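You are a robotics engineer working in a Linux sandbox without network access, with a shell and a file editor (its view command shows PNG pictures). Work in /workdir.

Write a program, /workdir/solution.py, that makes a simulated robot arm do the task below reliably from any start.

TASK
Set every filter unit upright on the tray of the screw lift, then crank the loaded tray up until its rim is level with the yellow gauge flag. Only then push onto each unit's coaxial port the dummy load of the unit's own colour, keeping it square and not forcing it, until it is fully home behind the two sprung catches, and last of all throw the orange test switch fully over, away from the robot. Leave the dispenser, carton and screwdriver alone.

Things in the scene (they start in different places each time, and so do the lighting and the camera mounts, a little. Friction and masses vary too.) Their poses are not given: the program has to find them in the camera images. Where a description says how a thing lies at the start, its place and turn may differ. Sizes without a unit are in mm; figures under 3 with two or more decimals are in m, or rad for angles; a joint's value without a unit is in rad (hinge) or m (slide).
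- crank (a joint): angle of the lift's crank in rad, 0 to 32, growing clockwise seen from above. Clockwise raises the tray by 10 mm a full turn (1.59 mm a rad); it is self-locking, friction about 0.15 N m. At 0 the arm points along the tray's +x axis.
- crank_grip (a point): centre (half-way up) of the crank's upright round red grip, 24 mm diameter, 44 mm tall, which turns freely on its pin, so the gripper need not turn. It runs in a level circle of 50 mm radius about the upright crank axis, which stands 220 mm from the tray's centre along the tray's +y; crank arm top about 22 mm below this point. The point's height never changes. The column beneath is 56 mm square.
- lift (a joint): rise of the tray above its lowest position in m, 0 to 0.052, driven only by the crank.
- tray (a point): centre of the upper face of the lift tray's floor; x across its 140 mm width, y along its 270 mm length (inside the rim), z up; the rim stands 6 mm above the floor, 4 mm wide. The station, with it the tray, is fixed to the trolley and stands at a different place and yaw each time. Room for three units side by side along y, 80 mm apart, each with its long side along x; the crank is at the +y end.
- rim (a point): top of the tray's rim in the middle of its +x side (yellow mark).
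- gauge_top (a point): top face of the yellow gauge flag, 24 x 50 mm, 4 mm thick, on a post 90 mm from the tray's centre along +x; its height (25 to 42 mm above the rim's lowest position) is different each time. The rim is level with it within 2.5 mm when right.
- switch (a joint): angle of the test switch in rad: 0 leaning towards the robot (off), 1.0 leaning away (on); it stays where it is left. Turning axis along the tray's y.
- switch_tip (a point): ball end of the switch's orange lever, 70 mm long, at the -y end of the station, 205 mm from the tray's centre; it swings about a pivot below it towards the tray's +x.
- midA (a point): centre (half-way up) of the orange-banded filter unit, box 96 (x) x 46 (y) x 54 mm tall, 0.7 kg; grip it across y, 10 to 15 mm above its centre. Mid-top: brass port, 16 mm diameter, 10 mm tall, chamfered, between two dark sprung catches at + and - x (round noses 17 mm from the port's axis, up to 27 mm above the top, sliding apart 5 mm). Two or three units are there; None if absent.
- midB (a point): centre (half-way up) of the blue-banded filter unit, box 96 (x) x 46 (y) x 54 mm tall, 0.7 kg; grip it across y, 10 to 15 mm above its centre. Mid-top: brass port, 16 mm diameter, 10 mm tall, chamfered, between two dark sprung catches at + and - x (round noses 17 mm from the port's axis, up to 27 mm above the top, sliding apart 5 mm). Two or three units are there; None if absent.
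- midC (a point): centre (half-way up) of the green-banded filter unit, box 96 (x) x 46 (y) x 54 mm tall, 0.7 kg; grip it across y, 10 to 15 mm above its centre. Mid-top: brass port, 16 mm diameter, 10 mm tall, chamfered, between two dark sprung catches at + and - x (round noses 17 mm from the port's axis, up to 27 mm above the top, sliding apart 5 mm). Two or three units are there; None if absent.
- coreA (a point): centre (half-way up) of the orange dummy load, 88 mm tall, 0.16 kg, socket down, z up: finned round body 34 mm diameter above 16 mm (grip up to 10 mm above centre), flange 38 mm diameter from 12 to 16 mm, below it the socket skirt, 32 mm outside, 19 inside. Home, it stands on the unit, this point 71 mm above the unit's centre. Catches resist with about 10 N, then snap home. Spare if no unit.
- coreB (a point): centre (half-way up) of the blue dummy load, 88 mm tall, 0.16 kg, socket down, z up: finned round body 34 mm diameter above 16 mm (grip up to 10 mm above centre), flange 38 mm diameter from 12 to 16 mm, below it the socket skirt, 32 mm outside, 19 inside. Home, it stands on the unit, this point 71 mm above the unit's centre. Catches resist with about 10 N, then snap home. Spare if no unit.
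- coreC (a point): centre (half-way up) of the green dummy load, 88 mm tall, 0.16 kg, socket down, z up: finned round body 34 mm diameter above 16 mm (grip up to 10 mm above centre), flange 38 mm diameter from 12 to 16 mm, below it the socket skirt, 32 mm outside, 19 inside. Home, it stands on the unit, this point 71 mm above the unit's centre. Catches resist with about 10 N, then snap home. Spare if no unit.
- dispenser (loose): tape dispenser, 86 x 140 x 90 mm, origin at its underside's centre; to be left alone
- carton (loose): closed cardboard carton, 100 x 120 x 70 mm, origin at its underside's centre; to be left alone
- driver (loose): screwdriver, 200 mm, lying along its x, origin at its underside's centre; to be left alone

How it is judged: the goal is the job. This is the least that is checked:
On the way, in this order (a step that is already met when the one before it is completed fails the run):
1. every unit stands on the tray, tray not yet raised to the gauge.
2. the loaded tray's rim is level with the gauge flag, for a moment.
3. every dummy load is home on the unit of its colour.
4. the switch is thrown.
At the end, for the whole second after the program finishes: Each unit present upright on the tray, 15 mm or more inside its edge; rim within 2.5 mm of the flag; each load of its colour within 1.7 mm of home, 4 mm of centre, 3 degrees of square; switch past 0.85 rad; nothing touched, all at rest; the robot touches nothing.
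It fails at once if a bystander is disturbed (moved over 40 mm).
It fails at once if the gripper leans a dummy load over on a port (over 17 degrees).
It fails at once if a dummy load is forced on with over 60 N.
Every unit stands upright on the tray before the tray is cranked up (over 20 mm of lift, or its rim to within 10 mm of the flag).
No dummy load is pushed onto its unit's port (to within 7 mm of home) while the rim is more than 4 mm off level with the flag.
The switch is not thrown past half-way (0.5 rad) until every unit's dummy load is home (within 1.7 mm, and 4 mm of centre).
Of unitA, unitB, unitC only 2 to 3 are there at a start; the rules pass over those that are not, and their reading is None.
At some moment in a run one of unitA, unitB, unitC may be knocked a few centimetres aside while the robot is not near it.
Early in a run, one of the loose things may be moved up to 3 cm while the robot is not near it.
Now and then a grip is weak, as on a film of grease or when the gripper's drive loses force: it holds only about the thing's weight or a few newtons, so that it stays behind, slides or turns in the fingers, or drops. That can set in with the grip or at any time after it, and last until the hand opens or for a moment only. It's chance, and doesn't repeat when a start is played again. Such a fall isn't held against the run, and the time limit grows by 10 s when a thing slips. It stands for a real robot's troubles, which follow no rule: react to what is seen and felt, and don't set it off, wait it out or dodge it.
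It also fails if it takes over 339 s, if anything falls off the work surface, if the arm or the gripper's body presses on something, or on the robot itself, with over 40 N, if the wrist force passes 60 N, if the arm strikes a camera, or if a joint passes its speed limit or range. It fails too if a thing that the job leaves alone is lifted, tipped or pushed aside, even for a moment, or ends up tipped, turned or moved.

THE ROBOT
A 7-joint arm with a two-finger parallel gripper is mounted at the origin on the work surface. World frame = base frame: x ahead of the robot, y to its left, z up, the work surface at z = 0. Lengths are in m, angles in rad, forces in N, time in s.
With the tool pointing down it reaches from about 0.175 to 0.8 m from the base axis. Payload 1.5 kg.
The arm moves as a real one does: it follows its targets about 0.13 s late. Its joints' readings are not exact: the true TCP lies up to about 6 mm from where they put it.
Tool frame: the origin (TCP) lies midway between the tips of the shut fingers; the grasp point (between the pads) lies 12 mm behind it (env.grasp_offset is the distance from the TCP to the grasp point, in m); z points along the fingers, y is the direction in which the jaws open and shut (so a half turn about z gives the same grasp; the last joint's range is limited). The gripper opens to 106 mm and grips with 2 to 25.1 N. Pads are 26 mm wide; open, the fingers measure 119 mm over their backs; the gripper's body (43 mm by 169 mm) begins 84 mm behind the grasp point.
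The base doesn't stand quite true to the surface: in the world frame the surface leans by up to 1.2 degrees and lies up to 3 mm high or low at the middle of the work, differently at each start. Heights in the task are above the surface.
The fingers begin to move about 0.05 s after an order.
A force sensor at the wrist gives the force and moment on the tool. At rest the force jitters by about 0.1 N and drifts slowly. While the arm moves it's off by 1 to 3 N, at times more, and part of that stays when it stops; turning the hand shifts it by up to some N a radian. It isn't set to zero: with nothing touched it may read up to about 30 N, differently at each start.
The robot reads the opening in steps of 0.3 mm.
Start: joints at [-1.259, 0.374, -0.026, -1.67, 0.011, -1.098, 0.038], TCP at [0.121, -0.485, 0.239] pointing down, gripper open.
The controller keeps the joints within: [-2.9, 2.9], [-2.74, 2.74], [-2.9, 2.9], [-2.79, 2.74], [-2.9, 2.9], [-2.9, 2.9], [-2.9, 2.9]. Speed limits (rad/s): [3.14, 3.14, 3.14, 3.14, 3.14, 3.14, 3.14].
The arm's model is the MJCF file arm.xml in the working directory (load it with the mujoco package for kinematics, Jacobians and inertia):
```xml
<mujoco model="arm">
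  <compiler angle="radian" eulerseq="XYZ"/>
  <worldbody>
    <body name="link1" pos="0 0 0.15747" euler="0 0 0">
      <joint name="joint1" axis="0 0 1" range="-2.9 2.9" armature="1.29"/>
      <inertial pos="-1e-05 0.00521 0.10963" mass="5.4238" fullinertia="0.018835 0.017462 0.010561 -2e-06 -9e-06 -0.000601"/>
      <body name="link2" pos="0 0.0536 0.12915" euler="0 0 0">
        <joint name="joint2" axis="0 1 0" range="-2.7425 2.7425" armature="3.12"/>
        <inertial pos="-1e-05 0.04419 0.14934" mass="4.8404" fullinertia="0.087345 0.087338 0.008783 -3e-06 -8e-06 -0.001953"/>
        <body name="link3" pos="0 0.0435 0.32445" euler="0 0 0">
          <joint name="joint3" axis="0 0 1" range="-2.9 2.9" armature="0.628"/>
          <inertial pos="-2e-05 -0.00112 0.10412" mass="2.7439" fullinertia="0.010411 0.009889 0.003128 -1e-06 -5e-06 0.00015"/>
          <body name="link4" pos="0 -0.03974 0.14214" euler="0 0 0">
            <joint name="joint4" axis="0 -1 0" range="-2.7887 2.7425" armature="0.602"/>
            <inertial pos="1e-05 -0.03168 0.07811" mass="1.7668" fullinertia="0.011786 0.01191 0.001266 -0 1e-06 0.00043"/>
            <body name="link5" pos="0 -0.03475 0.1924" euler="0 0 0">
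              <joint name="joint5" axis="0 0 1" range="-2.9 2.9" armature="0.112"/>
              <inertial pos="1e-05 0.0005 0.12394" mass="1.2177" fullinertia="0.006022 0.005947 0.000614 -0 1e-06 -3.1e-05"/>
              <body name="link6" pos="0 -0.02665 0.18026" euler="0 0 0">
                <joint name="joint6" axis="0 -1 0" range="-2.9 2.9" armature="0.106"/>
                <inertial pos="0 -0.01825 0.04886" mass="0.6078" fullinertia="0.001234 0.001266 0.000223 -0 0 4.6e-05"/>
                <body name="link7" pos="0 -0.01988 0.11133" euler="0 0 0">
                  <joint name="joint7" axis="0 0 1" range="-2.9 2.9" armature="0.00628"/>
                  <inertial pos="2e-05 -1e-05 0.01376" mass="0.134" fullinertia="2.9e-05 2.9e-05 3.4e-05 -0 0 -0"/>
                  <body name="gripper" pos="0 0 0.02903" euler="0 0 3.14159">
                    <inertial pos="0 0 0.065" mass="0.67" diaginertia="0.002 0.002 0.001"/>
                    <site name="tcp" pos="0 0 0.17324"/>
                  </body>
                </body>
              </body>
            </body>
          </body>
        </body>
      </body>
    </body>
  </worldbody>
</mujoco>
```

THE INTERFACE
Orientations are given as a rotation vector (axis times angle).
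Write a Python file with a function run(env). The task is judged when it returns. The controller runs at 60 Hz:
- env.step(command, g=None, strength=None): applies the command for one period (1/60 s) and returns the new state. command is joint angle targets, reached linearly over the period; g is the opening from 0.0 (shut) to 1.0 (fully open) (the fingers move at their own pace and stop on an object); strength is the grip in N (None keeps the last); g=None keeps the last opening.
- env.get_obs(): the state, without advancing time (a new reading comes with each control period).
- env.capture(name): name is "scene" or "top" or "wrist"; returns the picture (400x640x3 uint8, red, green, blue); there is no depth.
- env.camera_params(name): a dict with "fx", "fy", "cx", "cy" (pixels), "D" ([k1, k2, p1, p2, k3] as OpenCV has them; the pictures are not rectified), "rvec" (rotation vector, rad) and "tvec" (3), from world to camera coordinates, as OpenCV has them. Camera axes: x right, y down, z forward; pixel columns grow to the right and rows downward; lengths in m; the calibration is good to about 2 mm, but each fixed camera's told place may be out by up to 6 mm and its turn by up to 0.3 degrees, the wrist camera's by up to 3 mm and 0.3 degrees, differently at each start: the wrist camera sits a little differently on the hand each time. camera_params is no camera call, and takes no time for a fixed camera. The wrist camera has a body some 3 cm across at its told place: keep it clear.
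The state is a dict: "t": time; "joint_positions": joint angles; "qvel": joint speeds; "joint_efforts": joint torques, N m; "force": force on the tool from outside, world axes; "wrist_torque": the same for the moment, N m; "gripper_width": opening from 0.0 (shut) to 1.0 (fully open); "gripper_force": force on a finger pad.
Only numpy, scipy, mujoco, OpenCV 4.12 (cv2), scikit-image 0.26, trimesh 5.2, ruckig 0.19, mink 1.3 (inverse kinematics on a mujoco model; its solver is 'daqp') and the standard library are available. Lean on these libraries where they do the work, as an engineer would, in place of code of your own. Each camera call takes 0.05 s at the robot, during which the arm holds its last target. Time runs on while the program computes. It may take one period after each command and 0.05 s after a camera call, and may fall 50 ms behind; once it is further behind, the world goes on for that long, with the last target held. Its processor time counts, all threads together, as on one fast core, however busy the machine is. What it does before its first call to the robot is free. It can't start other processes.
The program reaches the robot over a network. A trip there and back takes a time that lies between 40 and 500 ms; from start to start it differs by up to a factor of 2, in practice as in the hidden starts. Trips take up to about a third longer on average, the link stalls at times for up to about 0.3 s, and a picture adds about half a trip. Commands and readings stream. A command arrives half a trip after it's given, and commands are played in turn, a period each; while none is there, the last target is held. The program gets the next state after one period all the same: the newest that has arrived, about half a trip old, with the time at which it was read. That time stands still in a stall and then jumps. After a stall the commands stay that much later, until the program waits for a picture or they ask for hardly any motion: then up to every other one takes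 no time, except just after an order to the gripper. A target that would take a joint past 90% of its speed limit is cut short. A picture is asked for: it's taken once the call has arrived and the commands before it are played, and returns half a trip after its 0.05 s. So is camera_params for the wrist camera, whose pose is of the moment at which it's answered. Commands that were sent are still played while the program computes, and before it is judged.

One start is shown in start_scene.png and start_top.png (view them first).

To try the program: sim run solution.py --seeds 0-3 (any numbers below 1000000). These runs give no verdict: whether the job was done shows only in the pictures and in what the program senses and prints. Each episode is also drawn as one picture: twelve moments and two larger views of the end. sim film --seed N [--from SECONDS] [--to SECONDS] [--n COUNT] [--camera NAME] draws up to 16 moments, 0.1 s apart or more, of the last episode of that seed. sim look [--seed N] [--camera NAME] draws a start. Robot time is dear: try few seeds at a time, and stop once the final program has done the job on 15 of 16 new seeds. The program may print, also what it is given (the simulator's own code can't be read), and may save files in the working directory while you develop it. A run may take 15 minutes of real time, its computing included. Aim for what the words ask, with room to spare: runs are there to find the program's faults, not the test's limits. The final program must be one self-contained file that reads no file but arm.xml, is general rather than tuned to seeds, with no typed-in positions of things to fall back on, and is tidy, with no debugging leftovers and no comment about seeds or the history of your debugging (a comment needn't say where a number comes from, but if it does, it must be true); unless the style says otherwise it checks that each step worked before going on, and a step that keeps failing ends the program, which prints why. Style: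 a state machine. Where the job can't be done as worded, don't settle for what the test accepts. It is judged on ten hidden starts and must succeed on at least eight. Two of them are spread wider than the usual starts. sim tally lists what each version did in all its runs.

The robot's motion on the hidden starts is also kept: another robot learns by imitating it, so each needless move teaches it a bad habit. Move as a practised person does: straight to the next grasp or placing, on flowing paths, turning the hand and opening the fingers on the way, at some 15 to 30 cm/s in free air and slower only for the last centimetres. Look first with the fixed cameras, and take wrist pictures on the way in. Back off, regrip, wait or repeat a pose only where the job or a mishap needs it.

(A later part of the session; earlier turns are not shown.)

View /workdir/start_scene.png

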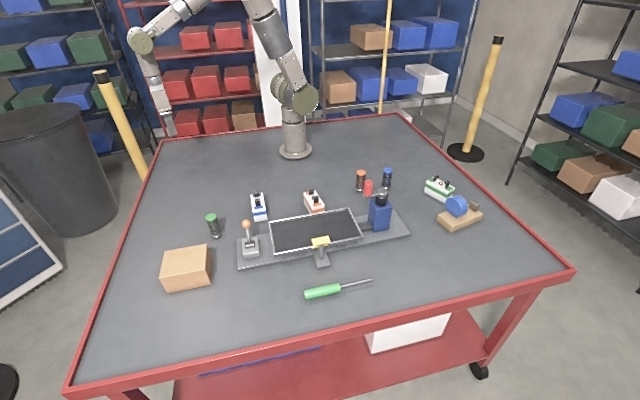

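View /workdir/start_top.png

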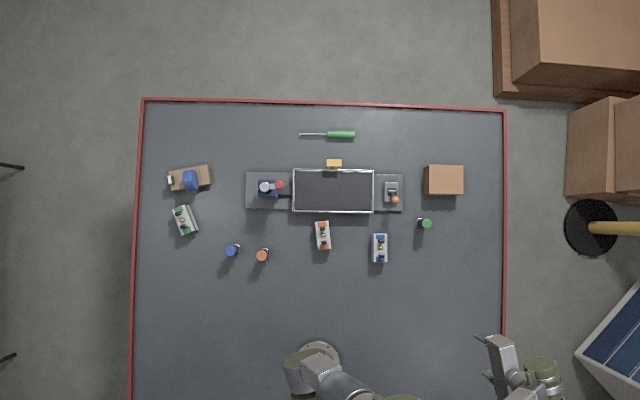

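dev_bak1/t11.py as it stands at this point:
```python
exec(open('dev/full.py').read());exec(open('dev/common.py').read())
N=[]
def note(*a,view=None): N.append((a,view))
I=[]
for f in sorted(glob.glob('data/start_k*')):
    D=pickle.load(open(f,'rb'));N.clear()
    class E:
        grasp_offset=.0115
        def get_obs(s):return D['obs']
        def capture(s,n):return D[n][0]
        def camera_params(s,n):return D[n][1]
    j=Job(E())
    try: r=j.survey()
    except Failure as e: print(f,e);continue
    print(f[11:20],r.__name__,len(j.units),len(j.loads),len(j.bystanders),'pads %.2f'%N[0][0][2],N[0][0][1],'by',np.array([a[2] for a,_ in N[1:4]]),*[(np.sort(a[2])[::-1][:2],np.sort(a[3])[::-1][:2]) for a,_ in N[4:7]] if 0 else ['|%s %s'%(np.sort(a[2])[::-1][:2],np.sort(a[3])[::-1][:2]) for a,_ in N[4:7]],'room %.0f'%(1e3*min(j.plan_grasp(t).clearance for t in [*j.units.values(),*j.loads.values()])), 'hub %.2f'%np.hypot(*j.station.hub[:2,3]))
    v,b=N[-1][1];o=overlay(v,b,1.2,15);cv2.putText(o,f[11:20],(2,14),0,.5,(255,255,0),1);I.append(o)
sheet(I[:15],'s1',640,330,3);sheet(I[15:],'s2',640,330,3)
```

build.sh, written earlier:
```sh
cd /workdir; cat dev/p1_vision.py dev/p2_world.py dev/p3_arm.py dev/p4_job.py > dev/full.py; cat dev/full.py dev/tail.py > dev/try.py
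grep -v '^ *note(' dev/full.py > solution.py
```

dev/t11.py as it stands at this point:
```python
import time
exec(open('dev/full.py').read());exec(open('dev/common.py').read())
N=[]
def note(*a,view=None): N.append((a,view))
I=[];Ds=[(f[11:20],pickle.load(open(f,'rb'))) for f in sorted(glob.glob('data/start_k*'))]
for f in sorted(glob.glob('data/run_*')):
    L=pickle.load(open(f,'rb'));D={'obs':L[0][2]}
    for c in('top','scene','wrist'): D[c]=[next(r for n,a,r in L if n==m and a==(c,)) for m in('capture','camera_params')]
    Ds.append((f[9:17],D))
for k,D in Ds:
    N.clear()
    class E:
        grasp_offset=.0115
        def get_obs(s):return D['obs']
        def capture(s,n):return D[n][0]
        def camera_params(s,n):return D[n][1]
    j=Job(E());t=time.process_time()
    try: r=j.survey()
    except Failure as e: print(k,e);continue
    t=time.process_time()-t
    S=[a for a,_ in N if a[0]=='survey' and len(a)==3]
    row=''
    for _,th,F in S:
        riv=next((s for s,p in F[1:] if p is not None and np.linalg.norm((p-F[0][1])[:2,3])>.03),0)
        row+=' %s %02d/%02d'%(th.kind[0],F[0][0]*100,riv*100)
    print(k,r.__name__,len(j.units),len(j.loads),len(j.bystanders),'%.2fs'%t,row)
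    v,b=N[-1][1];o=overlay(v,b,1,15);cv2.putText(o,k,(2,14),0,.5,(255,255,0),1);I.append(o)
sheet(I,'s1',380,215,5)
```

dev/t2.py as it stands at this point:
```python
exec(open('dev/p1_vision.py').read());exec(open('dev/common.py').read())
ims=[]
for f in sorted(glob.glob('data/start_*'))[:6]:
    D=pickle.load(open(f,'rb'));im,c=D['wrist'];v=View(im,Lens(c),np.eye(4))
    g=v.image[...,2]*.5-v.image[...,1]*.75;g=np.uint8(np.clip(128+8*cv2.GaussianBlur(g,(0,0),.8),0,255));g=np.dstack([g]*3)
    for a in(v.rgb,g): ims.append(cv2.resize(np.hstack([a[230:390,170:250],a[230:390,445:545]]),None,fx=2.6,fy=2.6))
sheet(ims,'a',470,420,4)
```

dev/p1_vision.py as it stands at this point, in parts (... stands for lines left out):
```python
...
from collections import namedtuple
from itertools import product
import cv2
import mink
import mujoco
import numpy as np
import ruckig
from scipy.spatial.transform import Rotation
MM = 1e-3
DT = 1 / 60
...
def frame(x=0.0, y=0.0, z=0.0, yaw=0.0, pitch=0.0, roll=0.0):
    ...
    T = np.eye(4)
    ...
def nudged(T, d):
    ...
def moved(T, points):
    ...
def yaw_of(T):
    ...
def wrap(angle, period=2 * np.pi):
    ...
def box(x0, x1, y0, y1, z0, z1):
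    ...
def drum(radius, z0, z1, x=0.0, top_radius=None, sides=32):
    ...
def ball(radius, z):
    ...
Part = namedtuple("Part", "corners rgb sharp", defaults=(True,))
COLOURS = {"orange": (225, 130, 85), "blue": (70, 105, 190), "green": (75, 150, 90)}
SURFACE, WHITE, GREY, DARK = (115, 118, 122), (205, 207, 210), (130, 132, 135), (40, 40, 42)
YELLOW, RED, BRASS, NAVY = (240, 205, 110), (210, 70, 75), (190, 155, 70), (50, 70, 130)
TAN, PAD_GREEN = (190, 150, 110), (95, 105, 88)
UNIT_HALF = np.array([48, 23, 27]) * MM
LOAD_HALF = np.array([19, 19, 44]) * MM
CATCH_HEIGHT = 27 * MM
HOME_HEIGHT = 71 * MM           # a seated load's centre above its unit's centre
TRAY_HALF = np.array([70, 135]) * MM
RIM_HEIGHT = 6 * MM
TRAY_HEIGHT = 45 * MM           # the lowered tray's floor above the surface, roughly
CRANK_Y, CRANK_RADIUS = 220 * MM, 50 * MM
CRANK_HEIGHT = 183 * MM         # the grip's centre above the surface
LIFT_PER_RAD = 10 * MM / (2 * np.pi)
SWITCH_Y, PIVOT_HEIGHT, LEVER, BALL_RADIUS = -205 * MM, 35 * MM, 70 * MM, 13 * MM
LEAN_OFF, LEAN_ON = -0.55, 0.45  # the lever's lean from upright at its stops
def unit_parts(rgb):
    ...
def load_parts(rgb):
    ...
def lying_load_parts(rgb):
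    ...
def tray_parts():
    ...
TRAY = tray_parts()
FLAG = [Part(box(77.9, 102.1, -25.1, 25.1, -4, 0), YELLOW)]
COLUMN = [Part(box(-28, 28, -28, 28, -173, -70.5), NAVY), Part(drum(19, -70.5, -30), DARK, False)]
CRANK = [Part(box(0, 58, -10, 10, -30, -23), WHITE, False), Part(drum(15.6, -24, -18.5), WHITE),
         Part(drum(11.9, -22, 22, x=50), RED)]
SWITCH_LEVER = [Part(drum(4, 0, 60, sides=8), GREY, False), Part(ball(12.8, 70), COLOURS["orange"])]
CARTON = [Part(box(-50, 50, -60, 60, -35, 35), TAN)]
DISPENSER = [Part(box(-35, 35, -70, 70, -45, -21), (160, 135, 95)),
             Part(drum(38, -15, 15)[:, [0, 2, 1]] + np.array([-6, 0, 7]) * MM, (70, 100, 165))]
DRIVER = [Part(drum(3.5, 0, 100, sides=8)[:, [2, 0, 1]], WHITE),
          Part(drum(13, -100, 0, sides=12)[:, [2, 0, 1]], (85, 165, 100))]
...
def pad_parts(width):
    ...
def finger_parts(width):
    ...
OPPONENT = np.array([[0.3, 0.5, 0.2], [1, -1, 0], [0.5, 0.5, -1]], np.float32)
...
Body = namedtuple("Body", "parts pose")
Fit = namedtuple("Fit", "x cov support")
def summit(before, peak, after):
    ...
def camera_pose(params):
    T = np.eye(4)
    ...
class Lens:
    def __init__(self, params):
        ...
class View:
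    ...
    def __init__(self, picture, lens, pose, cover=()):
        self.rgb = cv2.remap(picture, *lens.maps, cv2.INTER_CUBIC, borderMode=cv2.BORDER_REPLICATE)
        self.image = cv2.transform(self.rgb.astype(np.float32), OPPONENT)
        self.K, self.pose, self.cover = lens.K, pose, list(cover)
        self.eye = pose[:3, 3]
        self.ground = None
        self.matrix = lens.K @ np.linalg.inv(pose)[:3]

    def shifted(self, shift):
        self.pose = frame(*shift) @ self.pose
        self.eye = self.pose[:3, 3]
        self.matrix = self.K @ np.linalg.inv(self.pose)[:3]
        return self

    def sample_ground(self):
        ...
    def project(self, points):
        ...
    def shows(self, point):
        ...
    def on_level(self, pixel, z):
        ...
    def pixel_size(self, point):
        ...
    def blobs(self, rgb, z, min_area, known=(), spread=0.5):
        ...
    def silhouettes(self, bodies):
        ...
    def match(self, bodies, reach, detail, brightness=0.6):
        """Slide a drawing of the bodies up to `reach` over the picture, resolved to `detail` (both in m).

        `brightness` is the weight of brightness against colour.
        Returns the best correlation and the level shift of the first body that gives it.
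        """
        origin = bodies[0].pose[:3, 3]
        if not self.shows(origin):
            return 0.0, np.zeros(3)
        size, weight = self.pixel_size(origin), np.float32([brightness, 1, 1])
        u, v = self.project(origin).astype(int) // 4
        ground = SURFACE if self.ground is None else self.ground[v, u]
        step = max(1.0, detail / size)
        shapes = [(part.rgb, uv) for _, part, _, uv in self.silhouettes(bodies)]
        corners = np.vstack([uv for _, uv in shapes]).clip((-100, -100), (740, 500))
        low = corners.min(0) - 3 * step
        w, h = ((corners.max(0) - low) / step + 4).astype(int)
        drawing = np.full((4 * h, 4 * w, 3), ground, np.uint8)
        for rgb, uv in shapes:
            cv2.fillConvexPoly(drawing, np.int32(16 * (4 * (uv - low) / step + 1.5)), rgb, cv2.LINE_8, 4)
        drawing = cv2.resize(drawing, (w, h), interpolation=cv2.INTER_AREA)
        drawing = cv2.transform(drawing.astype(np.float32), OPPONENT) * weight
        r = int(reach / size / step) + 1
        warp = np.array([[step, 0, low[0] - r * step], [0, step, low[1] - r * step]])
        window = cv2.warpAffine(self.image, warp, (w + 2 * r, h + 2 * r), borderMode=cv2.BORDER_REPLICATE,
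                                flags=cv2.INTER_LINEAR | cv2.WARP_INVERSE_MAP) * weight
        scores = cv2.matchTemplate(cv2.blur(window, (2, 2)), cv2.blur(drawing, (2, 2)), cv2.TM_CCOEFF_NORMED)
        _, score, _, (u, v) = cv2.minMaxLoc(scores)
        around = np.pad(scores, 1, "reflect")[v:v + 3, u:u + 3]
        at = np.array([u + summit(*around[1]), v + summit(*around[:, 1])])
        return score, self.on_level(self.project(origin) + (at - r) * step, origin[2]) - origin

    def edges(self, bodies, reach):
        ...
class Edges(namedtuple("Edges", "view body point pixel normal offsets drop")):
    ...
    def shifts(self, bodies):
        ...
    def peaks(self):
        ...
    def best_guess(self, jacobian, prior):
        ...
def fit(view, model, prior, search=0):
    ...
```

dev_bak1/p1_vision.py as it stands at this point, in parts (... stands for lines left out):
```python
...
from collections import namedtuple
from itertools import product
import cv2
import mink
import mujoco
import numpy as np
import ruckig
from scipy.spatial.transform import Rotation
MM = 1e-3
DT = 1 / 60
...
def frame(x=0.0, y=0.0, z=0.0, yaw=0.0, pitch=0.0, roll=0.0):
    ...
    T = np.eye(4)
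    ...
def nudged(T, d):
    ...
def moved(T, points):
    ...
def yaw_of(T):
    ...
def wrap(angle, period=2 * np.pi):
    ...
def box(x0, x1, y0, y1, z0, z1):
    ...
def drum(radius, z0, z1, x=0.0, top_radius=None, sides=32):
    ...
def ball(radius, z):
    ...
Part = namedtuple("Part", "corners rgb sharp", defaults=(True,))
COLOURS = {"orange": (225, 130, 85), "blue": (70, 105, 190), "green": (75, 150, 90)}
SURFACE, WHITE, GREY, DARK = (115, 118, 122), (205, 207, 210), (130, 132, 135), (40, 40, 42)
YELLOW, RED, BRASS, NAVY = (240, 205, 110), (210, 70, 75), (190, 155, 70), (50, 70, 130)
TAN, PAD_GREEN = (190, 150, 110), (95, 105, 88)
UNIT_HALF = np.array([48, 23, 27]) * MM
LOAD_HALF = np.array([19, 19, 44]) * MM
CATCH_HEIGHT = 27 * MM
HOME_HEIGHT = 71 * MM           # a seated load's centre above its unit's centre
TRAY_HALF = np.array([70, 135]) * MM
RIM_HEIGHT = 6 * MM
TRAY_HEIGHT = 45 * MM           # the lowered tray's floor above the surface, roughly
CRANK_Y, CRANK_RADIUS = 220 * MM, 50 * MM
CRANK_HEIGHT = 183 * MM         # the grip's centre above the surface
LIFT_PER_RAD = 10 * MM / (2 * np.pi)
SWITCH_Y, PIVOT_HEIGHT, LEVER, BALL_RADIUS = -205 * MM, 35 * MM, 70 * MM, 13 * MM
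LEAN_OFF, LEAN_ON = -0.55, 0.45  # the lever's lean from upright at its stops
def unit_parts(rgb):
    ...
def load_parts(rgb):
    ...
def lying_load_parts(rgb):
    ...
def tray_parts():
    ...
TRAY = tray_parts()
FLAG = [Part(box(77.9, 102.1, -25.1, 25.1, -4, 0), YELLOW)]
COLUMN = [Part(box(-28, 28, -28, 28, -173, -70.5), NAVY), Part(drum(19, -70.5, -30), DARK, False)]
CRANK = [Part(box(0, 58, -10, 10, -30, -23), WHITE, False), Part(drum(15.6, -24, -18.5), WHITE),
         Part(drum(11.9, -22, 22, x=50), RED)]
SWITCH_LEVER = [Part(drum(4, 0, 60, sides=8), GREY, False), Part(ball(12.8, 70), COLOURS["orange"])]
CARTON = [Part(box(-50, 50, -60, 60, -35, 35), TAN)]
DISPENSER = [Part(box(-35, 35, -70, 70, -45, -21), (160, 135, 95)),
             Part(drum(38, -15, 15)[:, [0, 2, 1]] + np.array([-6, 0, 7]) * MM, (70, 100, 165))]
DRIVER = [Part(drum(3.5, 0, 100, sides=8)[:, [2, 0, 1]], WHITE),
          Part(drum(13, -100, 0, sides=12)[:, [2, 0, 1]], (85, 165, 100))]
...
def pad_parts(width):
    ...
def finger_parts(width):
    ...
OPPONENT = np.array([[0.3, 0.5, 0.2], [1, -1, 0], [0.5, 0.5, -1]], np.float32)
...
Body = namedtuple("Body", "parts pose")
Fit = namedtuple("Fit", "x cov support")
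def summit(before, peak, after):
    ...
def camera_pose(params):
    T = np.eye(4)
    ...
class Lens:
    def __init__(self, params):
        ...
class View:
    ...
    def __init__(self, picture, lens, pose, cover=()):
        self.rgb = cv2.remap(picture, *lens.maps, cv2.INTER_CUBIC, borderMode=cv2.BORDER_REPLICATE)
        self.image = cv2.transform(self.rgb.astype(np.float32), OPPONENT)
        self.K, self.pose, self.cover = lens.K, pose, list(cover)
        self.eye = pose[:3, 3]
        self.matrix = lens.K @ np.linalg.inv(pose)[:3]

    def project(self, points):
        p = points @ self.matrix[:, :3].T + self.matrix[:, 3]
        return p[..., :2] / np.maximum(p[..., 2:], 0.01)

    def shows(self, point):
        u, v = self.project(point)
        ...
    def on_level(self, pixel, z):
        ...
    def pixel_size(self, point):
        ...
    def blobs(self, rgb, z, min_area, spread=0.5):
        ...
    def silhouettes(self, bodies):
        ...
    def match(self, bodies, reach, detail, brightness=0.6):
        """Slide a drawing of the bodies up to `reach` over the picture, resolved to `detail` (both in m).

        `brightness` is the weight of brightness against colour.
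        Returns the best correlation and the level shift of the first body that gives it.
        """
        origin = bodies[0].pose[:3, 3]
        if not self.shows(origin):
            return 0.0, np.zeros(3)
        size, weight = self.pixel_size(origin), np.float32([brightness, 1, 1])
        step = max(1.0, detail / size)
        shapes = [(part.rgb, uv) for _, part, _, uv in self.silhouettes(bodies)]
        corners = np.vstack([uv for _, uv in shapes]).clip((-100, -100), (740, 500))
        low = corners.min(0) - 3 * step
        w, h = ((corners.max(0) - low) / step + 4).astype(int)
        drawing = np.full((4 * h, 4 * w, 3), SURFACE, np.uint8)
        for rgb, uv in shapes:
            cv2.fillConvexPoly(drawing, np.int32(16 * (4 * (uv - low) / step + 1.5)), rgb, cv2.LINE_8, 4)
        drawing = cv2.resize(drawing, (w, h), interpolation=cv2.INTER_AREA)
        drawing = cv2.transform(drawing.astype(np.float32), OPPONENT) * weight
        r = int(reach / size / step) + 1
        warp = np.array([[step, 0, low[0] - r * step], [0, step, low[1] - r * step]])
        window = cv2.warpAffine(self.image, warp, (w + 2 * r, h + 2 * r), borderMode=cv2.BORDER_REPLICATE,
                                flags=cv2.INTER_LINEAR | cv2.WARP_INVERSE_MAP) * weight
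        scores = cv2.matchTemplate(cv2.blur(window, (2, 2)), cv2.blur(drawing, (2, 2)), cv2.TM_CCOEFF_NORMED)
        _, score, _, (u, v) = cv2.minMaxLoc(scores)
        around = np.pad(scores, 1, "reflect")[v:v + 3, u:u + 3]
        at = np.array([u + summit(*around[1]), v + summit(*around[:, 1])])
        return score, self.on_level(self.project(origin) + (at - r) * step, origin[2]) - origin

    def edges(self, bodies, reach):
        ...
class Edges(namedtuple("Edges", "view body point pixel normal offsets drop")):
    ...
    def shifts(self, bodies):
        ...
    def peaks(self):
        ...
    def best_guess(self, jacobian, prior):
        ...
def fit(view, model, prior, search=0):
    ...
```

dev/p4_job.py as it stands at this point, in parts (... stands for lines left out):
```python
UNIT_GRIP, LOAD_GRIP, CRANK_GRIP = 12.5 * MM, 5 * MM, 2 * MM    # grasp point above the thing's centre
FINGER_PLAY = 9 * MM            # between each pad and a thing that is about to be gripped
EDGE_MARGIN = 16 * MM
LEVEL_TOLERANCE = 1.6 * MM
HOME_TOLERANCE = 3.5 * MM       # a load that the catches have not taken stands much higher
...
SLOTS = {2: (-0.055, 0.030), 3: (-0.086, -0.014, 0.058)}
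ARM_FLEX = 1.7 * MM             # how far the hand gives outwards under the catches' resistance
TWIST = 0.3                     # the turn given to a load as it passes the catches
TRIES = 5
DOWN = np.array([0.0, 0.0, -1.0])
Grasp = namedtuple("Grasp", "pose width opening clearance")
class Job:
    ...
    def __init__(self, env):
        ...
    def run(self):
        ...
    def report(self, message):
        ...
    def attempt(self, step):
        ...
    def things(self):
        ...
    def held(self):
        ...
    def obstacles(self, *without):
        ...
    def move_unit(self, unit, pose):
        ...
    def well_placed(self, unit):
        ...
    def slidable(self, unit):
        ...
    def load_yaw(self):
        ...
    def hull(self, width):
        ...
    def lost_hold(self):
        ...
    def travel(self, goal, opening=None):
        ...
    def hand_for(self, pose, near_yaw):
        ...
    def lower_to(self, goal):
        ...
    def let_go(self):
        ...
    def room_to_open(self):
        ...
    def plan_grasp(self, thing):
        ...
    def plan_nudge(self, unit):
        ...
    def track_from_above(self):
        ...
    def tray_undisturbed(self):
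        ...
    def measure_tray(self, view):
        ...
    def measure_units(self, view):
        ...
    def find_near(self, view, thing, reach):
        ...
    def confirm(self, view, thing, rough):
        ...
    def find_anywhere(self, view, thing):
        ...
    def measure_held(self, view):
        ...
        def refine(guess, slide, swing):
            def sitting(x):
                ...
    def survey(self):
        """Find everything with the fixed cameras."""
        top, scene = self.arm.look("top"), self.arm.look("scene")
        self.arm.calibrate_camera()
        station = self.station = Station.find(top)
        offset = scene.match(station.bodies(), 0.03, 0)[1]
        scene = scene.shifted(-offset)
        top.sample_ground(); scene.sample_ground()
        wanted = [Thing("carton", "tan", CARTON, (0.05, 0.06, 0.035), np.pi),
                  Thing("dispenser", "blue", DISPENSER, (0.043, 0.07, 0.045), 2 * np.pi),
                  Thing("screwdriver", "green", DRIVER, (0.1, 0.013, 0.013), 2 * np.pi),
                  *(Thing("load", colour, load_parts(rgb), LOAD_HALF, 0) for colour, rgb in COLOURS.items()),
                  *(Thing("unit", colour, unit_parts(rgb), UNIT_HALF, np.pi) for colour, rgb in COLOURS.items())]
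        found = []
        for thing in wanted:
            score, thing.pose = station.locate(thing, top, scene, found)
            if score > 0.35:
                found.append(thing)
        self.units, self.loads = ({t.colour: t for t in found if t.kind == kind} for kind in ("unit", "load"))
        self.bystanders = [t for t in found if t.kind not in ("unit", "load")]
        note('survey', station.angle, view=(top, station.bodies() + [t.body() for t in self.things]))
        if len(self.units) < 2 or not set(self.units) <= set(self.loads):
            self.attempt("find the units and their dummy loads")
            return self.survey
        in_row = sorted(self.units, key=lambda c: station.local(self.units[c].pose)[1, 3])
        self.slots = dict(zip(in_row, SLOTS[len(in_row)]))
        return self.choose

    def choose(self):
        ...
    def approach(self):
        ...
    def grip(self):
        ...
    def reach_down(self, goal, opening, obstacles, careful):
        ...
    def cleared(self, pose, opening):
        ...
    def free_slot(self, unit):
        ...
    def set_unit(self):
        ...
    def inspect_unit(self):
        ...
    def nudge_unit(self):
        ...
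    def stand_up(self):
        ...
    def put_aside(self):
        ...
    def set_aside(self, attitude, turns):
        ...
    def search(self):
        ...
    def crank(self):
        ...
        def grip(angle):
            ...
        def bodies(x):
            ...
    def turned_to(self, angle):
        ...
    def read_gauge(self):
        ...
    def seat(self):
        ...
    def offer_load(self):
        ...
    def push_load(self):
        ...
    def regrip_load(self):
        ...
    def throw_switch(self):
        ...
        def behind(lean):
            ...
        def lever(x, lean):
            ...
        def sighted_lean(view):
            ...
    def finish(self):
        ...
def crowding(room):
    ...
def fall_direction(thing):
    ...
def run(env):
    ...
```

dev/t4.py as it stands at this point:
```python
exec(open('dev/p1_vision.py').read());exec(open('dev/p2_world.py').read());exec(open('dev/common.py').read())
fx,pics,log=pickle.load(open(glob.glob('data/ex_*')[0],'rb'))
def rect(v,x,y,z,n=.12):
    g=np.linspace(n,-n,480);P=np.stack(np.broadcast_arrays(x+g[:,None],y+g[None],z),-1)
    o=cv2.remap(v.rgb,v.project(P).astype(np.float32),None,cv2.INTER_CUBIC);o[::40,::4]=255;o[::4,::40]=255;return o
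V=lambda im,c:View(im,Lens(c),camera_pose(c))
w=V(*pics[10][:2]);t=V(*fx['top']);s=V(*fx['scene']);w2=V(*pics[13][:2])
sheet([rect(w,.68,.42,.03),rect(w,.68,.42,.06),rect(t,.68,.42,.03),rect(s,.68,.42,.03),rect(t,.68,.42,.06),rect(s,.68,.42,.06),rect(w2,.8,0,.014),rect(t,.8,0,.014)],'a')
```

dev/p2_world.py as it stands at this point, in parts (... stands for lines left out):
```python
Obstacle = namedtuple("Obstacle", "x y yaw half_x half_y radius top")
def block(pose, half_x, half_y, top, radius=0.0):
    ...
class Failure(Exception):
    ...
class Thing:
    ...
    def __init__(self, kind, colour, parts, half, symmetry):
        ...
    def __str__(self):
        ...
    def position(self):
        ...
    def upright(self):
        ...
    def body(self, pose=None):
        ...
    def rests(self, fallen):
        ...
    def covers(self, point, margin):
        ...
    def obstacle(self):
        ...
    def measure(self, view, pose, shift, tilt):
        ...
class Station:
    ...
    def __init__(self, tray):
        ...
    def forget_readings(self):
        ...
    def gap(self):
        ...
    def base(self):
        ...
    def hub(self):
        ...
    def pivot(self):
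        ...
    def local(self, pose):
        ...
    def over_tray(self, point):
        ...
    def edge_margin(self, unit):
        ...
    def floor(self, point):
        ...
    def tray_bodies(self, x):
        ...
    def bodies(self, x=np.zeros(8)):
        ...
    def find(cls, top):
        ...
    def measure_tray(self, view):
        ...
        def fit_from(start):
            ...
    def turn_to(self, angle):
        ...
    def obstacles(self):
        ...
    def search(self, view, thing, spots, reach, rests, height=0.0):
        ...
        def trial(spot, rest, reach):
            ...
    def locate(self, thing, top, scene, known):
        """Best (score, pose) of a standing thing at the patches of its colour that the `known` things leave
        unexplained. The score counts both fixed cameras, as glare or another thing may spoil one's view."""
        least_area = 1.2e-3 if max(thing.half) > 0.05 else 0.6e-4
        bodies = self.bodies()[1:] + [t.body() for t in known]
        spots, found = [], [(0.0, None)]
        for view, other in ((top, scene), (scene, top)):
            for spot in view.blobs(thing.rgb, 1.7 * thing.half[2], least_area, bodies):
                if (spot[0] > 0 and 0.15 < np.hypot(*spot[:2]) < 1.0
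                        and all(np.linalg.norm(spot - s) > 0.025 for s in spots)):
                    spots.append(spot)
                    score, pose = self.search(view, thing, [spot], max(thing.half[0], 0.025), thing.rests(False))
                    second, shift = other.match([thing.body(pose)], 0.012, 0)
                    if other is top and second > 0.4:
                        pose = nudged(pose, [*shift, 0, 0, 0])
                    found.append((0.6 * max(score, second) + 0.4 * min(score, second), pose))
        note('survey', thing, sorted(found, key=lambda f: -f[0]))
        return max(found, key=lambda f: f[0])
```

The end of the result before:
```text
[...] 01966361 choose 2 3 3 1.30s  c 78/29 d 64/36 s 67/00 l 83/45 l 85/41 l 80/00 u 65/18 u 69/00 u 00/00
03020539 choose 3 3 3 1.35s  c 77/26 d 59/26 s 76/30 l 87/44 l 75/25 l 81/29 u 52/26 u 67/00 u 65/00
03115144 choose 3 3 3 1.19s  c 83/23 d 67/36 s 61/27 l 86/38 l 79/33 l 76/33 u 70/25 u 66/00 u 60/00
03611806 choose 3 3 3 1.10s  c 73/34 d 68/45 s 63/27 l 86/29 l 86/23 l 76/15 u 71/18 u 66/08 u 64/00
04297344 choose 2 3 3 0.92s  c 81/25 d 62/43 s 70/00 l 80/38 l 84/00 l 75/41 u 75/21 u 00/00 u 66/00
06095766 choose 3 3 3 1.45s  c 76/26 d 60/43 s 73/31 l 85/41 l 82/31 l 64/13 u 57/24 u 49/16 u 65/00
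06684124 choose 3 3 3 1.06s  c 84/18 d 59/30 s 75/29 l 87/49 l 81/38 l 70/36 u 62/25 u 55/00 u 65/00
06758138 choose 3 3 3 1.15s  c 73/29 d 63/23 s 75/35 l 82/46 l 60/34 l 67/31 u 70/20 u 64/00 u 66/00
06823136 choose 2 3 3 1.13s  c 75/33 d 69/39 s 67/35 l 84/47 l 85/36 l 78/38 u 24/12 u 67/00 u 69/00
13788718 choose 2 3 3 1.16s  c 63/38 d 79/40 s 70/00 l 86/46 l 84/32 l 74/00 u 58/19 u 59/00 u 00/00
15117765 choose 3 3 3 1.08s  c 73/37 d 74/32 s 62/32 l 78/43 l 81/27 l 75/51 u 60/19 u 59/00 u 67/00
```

```bash
cd /workdir && sed -i 's/        top.sample_ground(); scene.sample_ground()\n//' dev/p4_job.py && sed -i '/top.sample_ground(); scene.sample_ground()/d' dev/p4_job.py && sh dev/build.sh && python dev/t11.py
```

```text
k00196854 choose 3 3 3 0.87s  c 78/28 d 53/40 s 75/19 l 78/42 l 81/29 l 58/28 u 68/22 u 59/00 u 66/00
k00648028 choose 3 3 3 1.28s  c 54/35 d 81/43 s 75/21 l 83/45 l 78/32 l 73/17 u 57/16 u 69/15 u 61/00
k00844146 choose 2 3 3 0.92s  c 85/26 d 58/36 s 77/24 l 88/43 l 79/28 l 78/00 u 69/23 u 35/19 u 00/00
k00893188 choose 3 3 3 1.17s  c 56/36 d 80/39 s 78/26 l 75/49 l 77/29 l 76/25 u 70/22 u 66/00 u 63/00
k01058301 choose 2 3 3 1.27s  c 81/38 d 80/43 s 72/30 l 86/32 l 83/26 l 75/00 u 67/35 u 72/00 u 00/00
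k01356795 choose 3 3 3 1.22s  c 55/39 d 80/36 s 81/26 l 86/37 l 85/32 l 68/21 u 71/26 u 73/00 u 55/00
k01716909 choose 3 3 3 1.32s  c 84/29 d 75/43 s 72/25 l 87/43 l 88/27 l 74/24 u 66/30 u 72/00 u 50/00
k01840796 choose 2 3 3 0.90s  c 59/36 d 75/28 s 75/29 l 87/37 l 82/19 l 75/30 u 60/06 u 07/00 u 67/00
k02762406 choose 2 3 3 1.01s  c 81/33 d 76/42 s 73/28 l 83/09 l 85/30 l 78/14 u 23/00 u 66/00 u 66/00
k03121793 choose 2 3 3 1.21s  c 81/23 d 63/36 s 66/29 l 84/43 l 78/00 l 61/21 u 68/23 u 00/00 u 56/00
k03219401 choose 3 3 3 0.89s  c 85/28 d 54/39 s 76/19 l 69/40 l 82/33 l 78/19 u 53/17 u 59/13 u 64/00
k03738279 choose 2 3 3 1.12s  c 82/33 d 67/45 s 69/20 l 78/27 l 80/27 l 62/18 u 20/09 u 70/00 u 67/00
k04059830 choose 2 3 3 1.24s  c 76/38 d 81/39 s 73/29 l 86/46 l 86/00 l 80/24 u 62/28 u 00/00 u 68/00
k04618026 choose 2 3 3 0.83s  c 78/20 d 53/23 s 75/00 l 86/38 l 62/18 l 71/21 u 65/21 u 00/00 u 64/00
k05918071 choose 3 3 3 1.10s  c 75/36 d 74/37 s 67/00 l 85/41 l 84/32 l 70/32 u 59/14 u 62/00 u 64/00
k06194321 choose 2 3 3 1.08s  c 83/34 d 70/39 s 73/28 l 85/43 l 84/00 l 82/21 u 73/26 u 00/00 u 61/00
k07256187 choose 2 3 3 1.29s  c 63/35 d 82/35 s 79/32 l 82/37 l 78/25 l 77/00 u 57/23 u 66/00 u 00/00
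k07406182 choose 2 3 3 1.12s  c 85/31 d 79/36 s 69/31 l 87/38 l 82/20 l 81/21 u 72/12 u 03/00 u 69/00
k07509902 choose 3 3 3 1.14s  c 86/37 d 79/43 s 73/21 l 86/38 l 86/28 l 75/28 u 72/26 u 54/00 u 71/00
k07718581 choose 2 3 3 1.11s  c 86/34 d 79/45 s 75/30 l 87/37 l 86/15 l 76/21 u 74/25 u 00/00 u 53/17
k08253543 choose 2 3 3 1.09s  c 74/36 d 74/36 s 77/33 l 79/35 l 80/33 l 77/00 u 68/23 u 64/00 u 00/00
k08719899 choose 3 3 3 1.12s  c 72/25 d 55/38 s 72/00 l 88/55 l 85/34 l 75/28 u 57/26 u 49/00 u 56/00
k08807670 choose 2 3 3 1.09s  c 72/33 d 71/37 s 70/25 l 72/39 l 75/35 l 75/00 u 67/23 u 60/00 u 00/00
k09328490 choose 2 3 3 0.97s  c 80/33 d 79/40 s 72/27 l 81/52 l 85/23 l 83/17 u 15/00 u 64/14 u 70/00
k10838709 choose 3 3 3 1.23s  c 59/36 d 80/37 s 71/33 l 78/36 l 84/41 l 77/20 u 51/16 u 64/00 u 54/00
k12030244 choose 3 3 3 1.04s  c 81/28 d 53/42 s 78/00 l 73/41 l 85/25 l 53/19 u 61/15 u 69/00 u 69/00
k13517165 choose 3 3 3 1.00s  c 62/34 d 74/41 s 74/00 l 80/43 l 82/34 l 69/30 u 59/20 u 69/00 u 48/00
k14415131 choose 2 3 3 1.39s  c 62/39 d 80/39 s 78/33 l 78/36 l 81/33 l 72/00 u 72/19 u 52/00 u 00/00
k15433843 choose 2 3 3 1.13s  c 78/16 d 58/42 s 65/21 l 76/40 l 85/36 l 69/00 u 69/25 u 44/10 u 00/00
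k17078535 choose 3 3 3 1.30s  c 68/35 d 73/28 s 61/25 l 83/31 l 74/31 l 79/30 u 62/25 u 69/00 u 63/00
00237089 choose 3 3 3 1.13s  c 58/26 d 77/34 s 75/00 l 86/39 l 74/35 l 64/31 u 75/31 u 73/24 u 64/00
00498635 choose 3 3 3 1.02s  c 87/28 d 56/47 s 78/25 l 83/31 l 85/24 l 73/30 u 74/25 u 72/00 u 35/00
01966361 choose 2 3 3 1.25s  c 78/26 d 63/35 s 64/00 l 75/40 l 85/38 l 78/00 u 59/20 u 68/00 u 00/00
03020539 choose 3 3 3 1.33s  c 76/25 d 56/26 s 76/29 l 86/45 l 68/24 l 79/29 u 54/33 u 67/00 u 65/00
03115144 choose 3 3 3 1.17s  c 82/20 d 66/31 s 62/24 l 85/37 l 73/29 l 73/27 u 69/25 u 65/00 u 54/00
03611806 choose 3 3 3 1.05s  c 86/33 d 70/45 s 69/25 l 86/29 l 84/31 l 76/16 u 71/26 u 65/09 u 65/00
04297344 choose 2 3 3 0.89s  c 82/25 d 60/43 s 62/00 l 76/39 l 84/00 l 68/35 u 74/26 u 00/00 u 56/00
06095766 choose 3 3 3 1.48s  c 80/27 d 56/44 s 77/28 l 85/41 l 81/31 l 65/12 u 59/25 u 48/16 u 68/00
06684124 choose 3 3 3 1.10s  c 84/20 d 56/27 s 75/28 l 87/48 l 76/36 l 69/20 u 63/28 u 58/00 u 66/00
06758138 choose 3 3 3 1.14s  c 74/28 d 56/22 s 77/28 l 81/45 l 59/33 l 65/31 u 71/19 u 64/00 u 67/00
06823136 choose 2 3 3 1.10s  c 74/30 d 69/38 s 66/30 l 80/45 l 83/33 l 75/32 u 24/13 u 63/00 u 65/00
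13788718 choose 2 3 3 1.19s  c 61/38 d 80/40 s 71/00 l 85/46 l 84/30 l 68/00 u 58/20 u 60/00 u 00/00
15117765 choose 3 3 3 1.11s  c 72/36 d 74/30 s 60/31 l 77/45 l 79/26 l 75/37 u 60/22 u 58/00 u 57/00
```

```bash
cd /workdir && cat > dev/t12.py <<'EOF'
src=open('dev/t11.py').read();exec(src[:src.index('for k,D in Ds:')])
for k,D in Ds:
    if k not in sys.argv[1:]: continue
    N.clear()
    class E:
        grasp_offset=.0115
        def get_obs(s):return D['obs']
        def capture(s,n):return D[n][0]
        def camera_params(s,n):return D[n][1]
    j=Job(E());j.survey();top,sc=j.arm.look('top'),j.arm.look('scene');off=sc.match(j.station.bodies(),.03,0);print(off);sc.shifted(-off[1])
    for _,th,F in [a for a,_ in N if a[0]=='survey' and len(a)==3][6:]:
        if .3<F[0][0]<.5:
            b=[th.body(F[0][1])];print(k,th,[(v.match(b,.02,0),v.match(b,.02,0,.25)[0]) for v in(top,sc)])
            for v in(top,sc):
                I.append(overlay(v,b,None,14));u=v.project(F[0][1][:3,3]).astype(int);I.append(cv2.resize(v.rgb[u[1]-35:u[1]+35,u[0]-35:u[0]+35],(400,400),interpolation=cv2.INTER_CUBIC))
sheet(I,'a',400,400,4)
EOF
python dev/t12.py k00844146 00498635 k15433843
```

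View /workdir/pics/a.png

```text
(0.5172978043556213, array([ 0.01, -0.01, -0.  ]))
k00844146 the blue unit [((0.5482984185218811, array([0., 0., 0.])), 0.699509859085083), ((0.08274143189191818, array([ 0.  , -0.01,  0.  ])), 0.17022936046123505)]
(0.35651081800460815, array([ 0.  , -0.01, -0.  ]))
k15433843 the blue unit [((0.6706175208091736, array([0., 0., 0.])), 0.7575792670249939), ((0.11311610788106918, array([-0.01,  0.  ,  0.  ])), 0.09683293104171753)]
(0.6190363168716431, array([-0.01,  0.  , -0.  ]))
00498635 the green unit [((0.5493444204330444, array([-0., -0.,  0.])), 0.6300031542778015), ((0.08064016699790955, array([-0.01,  0.03,  0.  ])), 0.07219985872507095)]
```

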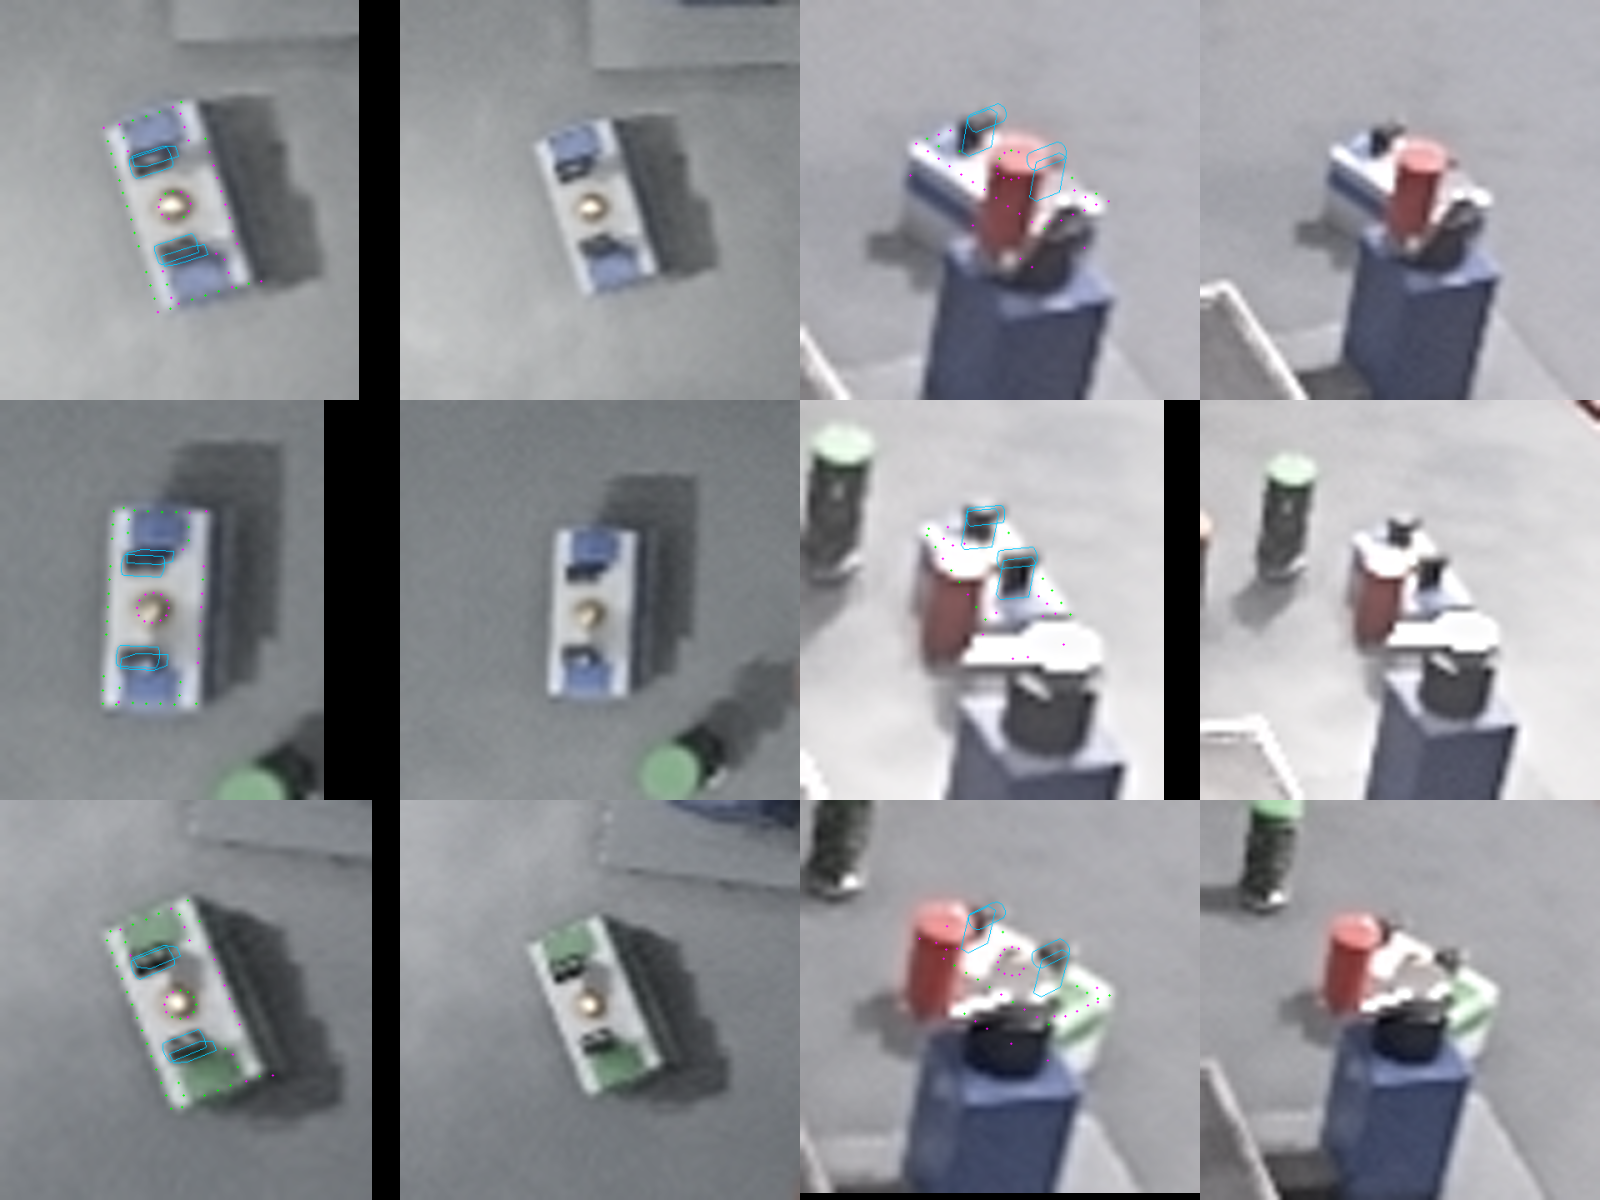

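```bash
cd /workdir && cat > dev/e16.py <<'EOF'
exec(open('dev/ed.py').read())
sub('p1_vision.py',
("\n        u, v = self.project(origin).astype(int) // 4\n        ground = SURFACE if self.ground is None else self.ground[v, u]",""),
("3), ground, np.uint8)","3), SURFACE, np.uint8)"),
("""        self.K, self.pose, self.cover = lens.K, pose, list(cover)
        self.eye = pose[:3, 3]
        self.ground = None
        self.matrix = lens.K @ np.linalg.inv(pose)[:3]
""","""        self.K, self.cover = lens.K, list(cover)
        self.place(pose)
"""))
rep('p1_vision.py','    def shifted(self','    def project(self','''    def place(self, pose):
        self.pose, self.eye = pose, pose[:3, 3]
        self.matrix = self.K @ np.linalg.inv(pose)[:3]

''')
sub('p4_job.py',("""        offset = scene.match(station.bodies(), 0.03, 0)[1]
        scene = scene.shifted(-offset)
""","""        scene.place(frame(*-scene.match(station.bodies(), 0.03, 0)[1]) @ scene.pose)
"""),("if score > 0.35:\n                found","if score > 0.4:\n                found"))
s=open('dev/p2_world.py').read();s=s[:s.index("        for view, other in ((top, scene)")]
s+='''        for view in (top, scene):
            for spot in view.blobs(thing.rgb, 1.7 * thing.half[2], least_area, bodies):
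                if (spot[0] > 0 and 0.15 < np.hypot(*spot[:2]) < 1.0
                        and all(np.linalg.norm(spot - s) > 0.025 for s in spots)):
                    spots.append(spot)
                    _, pose = self.search(view, thing, [spot], max(thing.half[0], 0.025), thing.rests(False))
                    if pose is not None:
                        (first, shift), (second, _) = (v.match([thing.body(pose)], 0.012, 0, 0.3) for v in (top, scene))
                        found.append((0.75 * max(first, second) + 0.25 * min(first, second),
                                      nudged(pose, [*shift * (first > 0.4), 0, 0, 0])))
        note('survey', thing, sorted(found, key=lambda f: -f[0]))
        return max(found, key=lambda f: f[0])
'''
s=s.replace('''                    if pose is not None:
                        (first, shift), (second, _) = (v.match([thing.body(pose)], 0.012, 0, 0.3) for v in (top, scene))
                        found.append((0.75 * max(first, second) + 0.25 * min(first, second),
                                      nudged(pose,''','''                    (first, shift), (second, _) = (v.match([thing.body(pose)], 0.012, 0, 0.3) for v in (top, scene))
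                    found.append((0.75 * max(first, second) + 0.25 * min(first, second),
                                  nudged(pose,''')
open('dev/p2_world.py','w').write(s)
EOF
python dev/e16.py; sh dev/build.sh; python dev/t11.py; grep -n "\.search(" dev/p*.py
```

```text
k00196854 choose 3 3 3 0.93s  c 89/33 d 71/49 s 89/32 l 86/66 l 90/51 l 73/47 u 79/30 u 71/00 u 69/00
k00648028 choose 3 3 3 1.37s  c 71/40 d 87/52 s 90/34 l 90/63 l 86/52 l 81/37 u 68/27 u 75/23 u 65/00
k00844146 choose 2 3 3 1.01s  c 93/36 d 74/48 s 90/38 l 93/63 l 89/47 l 87/00 u 79/30 u 51/29 u 00/00
k00893188 choose 3 3 3 1.25s  c 76/44 d 86/49 s 89/39 l 86/62 l 89/57 l 84/45 u 78/29 u 74/00 u 65/00
k01058301 choose 2 3 3 1.34s  c 90/42 d 87/51 s 88/44 l 91/55 l 91/50 l 86/00 u 75/45 u 78/00 u 00/00
k01356795 choose 3 3 3 1.34s  c 77/43 d 87/44 s 91/45 l 92/60 l 91/57 l 80/36 u 79/36 u 79/00 u 60/00
k01716909 choose 3 3 3 1.39s  c 91/34 d 85/49 s 88/43 l 92/64 l 93/56 l 84/43 u 76/31 u 79/00 u 60/00
k01840796 choose 2 3 3 0.94s  c 78/41 d 83/38 s 89/42 l 92/57 l 89/23 l 85/39 u 73/06 u 09/00 u 68/00
k02762406 choose 2 3 3 1.07s  c 89/39 d 86/49 s 88/43 l 89/08 l 91/54 l 87/37 u 32/00 u 74/00 u 71/00
k03121793 choose 2 3 3 1.25s  c 90/32 d 78/47 s 85/44 l 90/63 l 88/00 l 80/40 u 75/32 u 00/00 u 56/00
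k03219401 choose 3 3 3 0.94s  c 93/36 d 71/48 s 90/36 l 78/59 l 91/52 l 88/32 u 66/31 u 67/18 u 68/00
k03738279 choose 2 3 3 1.16s  c 90/41 d 79/52 s 86/38 l 89/41 l 86/53 l 76/34 u 28/07 u 76/00 u 69/00
k04059830 choose 2 3 3 1.27s  c 86/44 d 87/47 s 86/46 l 91/67 l 91/00 l 87/40 u 70/38 u 00/00 u 70/00
k04618026 choose 2 3 3 0.85s  c 89/27 d 73/40 s 89/00 l 92/60 l 65/23 l 81/46 u 76/28 u 00/00 u 69/00
k05918071 choose 3 3 3 1.10s  c 87/43 d 82/48 s 85/00 l 91/59 l 91/49 l 82/44 u 74/26 u 71/00 u 67/00
k06194321 choose 2 3 3 1.11s  c 90/41 d 80/48 s 87/42 l 91/68 l 91/00 l 89/42 u 81/37 u 00/00 u 63/00
k07256187 choose 2 3 3 1.31s  c 82/38 d 88/43 s 91/44 l 89/55 l 88/51 l 88/00 u 70/34 u 73/00 u 00/00
k07406182 choose 2 3 3 1.22s  c 91/36 d 87/44 s 84/43 l 91/64 l 88/35 l 87/47 u 80/19 u 04/00 u 73/00
k07509902 choose 3 3 3 1.20s  c 93/44 d 85/50 s 87/28 l 91/60 l 91/53 l 87/48 u 77/32 u 65/00 u 72/00
k07718581 choose 2 3 3 1.16s  c 93/39 d 87/51 s 88/42 l 91/64 l 92/21 l 87/42 u 82/36 u 00/00 u 58/26
k08253543 choose 2 3 3 1.12s  c 86/42 d 82/51 s 90/44 l 87/58 l 88/52 l 86/00 u 74/32 u 69/00 u 00/00
k08719899 choose 3 3 3 1.15s  c 83/35 d 72/48 s 88/00 l 93/66 l 91/50 l 86/41 u 71/41 u 61/00 u 61/00
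k08807670 choose 2 3 3 1.12s  c 86/38 d 82/50 s 87/39 l 81/61 l 84/53 l 84/00 u 75/37 u 71/00 u 00/00
k09328490 choose 2 3 3 0.99s  c 87/39 d 85/47 s 88/43 l 88/64 l 91/50 l 89/36 u 25/00 u 71/17 u 72/00
k10838709 choose 3 3 3 1.20s  c 80/41 d 87/48 s 88/45 l 87/52 l 91/58 l 87/38 u 67/30 u 73/00 u 61/00
k12030244 choose 3 3 3 1.06s  c 91/40 d 72/51 s 91/00 l 84/61 l 92/47 l 68/40 u 73/25 u 74/00 u 71/00
k13517165 choose 3 3 3 0.99s  c 81/37 d 83/50 s 89/00 l 87/63 l 91/57 l 79/37 u 72/31 u 75/00 u 50/00
k14415131 choose 2 3 3 1.34s  c 81/43 d 87/49 s 91/44 l 87/60 l 90/51 l 85/00 u 80/28 u 58/00 u 00/00
k15433843 choose 2 3 3 1.08s  c 89/26 d 75/51 s 83/33 l 85/61 l 91/52 l 75/00 u 78/33 u 56/10 u 00/00
k17078535 choose 3 3 3 1.27s  c 84/41 d 81/41 s 82/39 l 90/54 l 84/54 l 85/44 u 70/34 u 78/00 u 67/00
00237089 choose 3 3 3 1.19s  c 78/35 d 85/44 s 90/00 l 92/63 l 82/56 l 76/42 u 82/41 u 78/30 u 67/00
00498635 choose 3 3 3 1.05s  c 94/36 d 73/53 s 91/37 l 90/56 l 91/50 l 82/40 u 80/32 u 77/00 u 46/00
01966361 choose 2 3 3 1.22s  c 89/38 d 78/45 s 84/00 l 83/59 l 91/56 l 85/00 u 73/28 u 75/00 u 00/00
03020539 choose 3 3 3 1.28s  c 87/32 d 73/43 s 90/40 l 92/62 l 77/45 l 88/53 u 65/39 u 75/00 u 71/00
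03115144 choose 3 3 3 1.10s  c 91/28 d 80/43 s 83/36 l 91/60 l 81/48 l 85/39 u 80/37 u 70/00 u 61/00
03611806 choose 3 3 3 1.00s  c 92/40 d 78/59 s 86/37 l 91/58 l 91/42 l 86/38 u 79/35 u 71/14 u 70/00
04297344 choose 2 3 3 0.82s  c 91/35 d 76/51 s 81/00 l 85/61 l 91/00 l 75/44 u 79/35 u 00/00 u 62/00
06095766 choose 3 3 3 1.36s  c 89/37 d 74/49 s 90/41 l 92/60 l 88/54 l 80/37 u 72/31 u 59/19 u 72/00
06684124 choose 3 3 3 0.99s  c 92/27 d 74/44 s 88/44 l 92/67 l 84/53 l 79/38 u 75/38 u 65/00 u 69/00
06758138 choose 3 3 3 1.08s  c 88/38 d 74/34 s 90/40 l 90/63 l 72/55 l 76/53 u 79/27 u 73/00 u 72/00
06823136 choose 2 3 3 1.06s  c 87/39 d 78/46 s 84/43 l 88/58 l 90/52 l 82/43 u 31/24 u 71/00 u 68/00
13788718 choose 2 3 3 1.12s  c 81/41 d 86/48 s 87/00 l 92/67 l 91/51 l 73/00 u 69/31 u 69/00 u 00/00
15117765 choose 3 3 3 1.08s  c 86/42 d 83/42 s 82/42 l 83/64 l 88/50 l 79/43 u 68/32 u 66/00 u 63/00
dev/p2_world.py:232:                    _, pose = self.search(view, thing, [spot], max(thing.half[0], 0.025), thing.rests(False))
dev/p4_job.py:240:            score, pose = self.station.search(view, thing, [thing.position], reach, rests, height)
dev/p4_job.py:278:                    found = station.search(view, thing, [spot], 0.06, thing.rests(fallen), height)
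```

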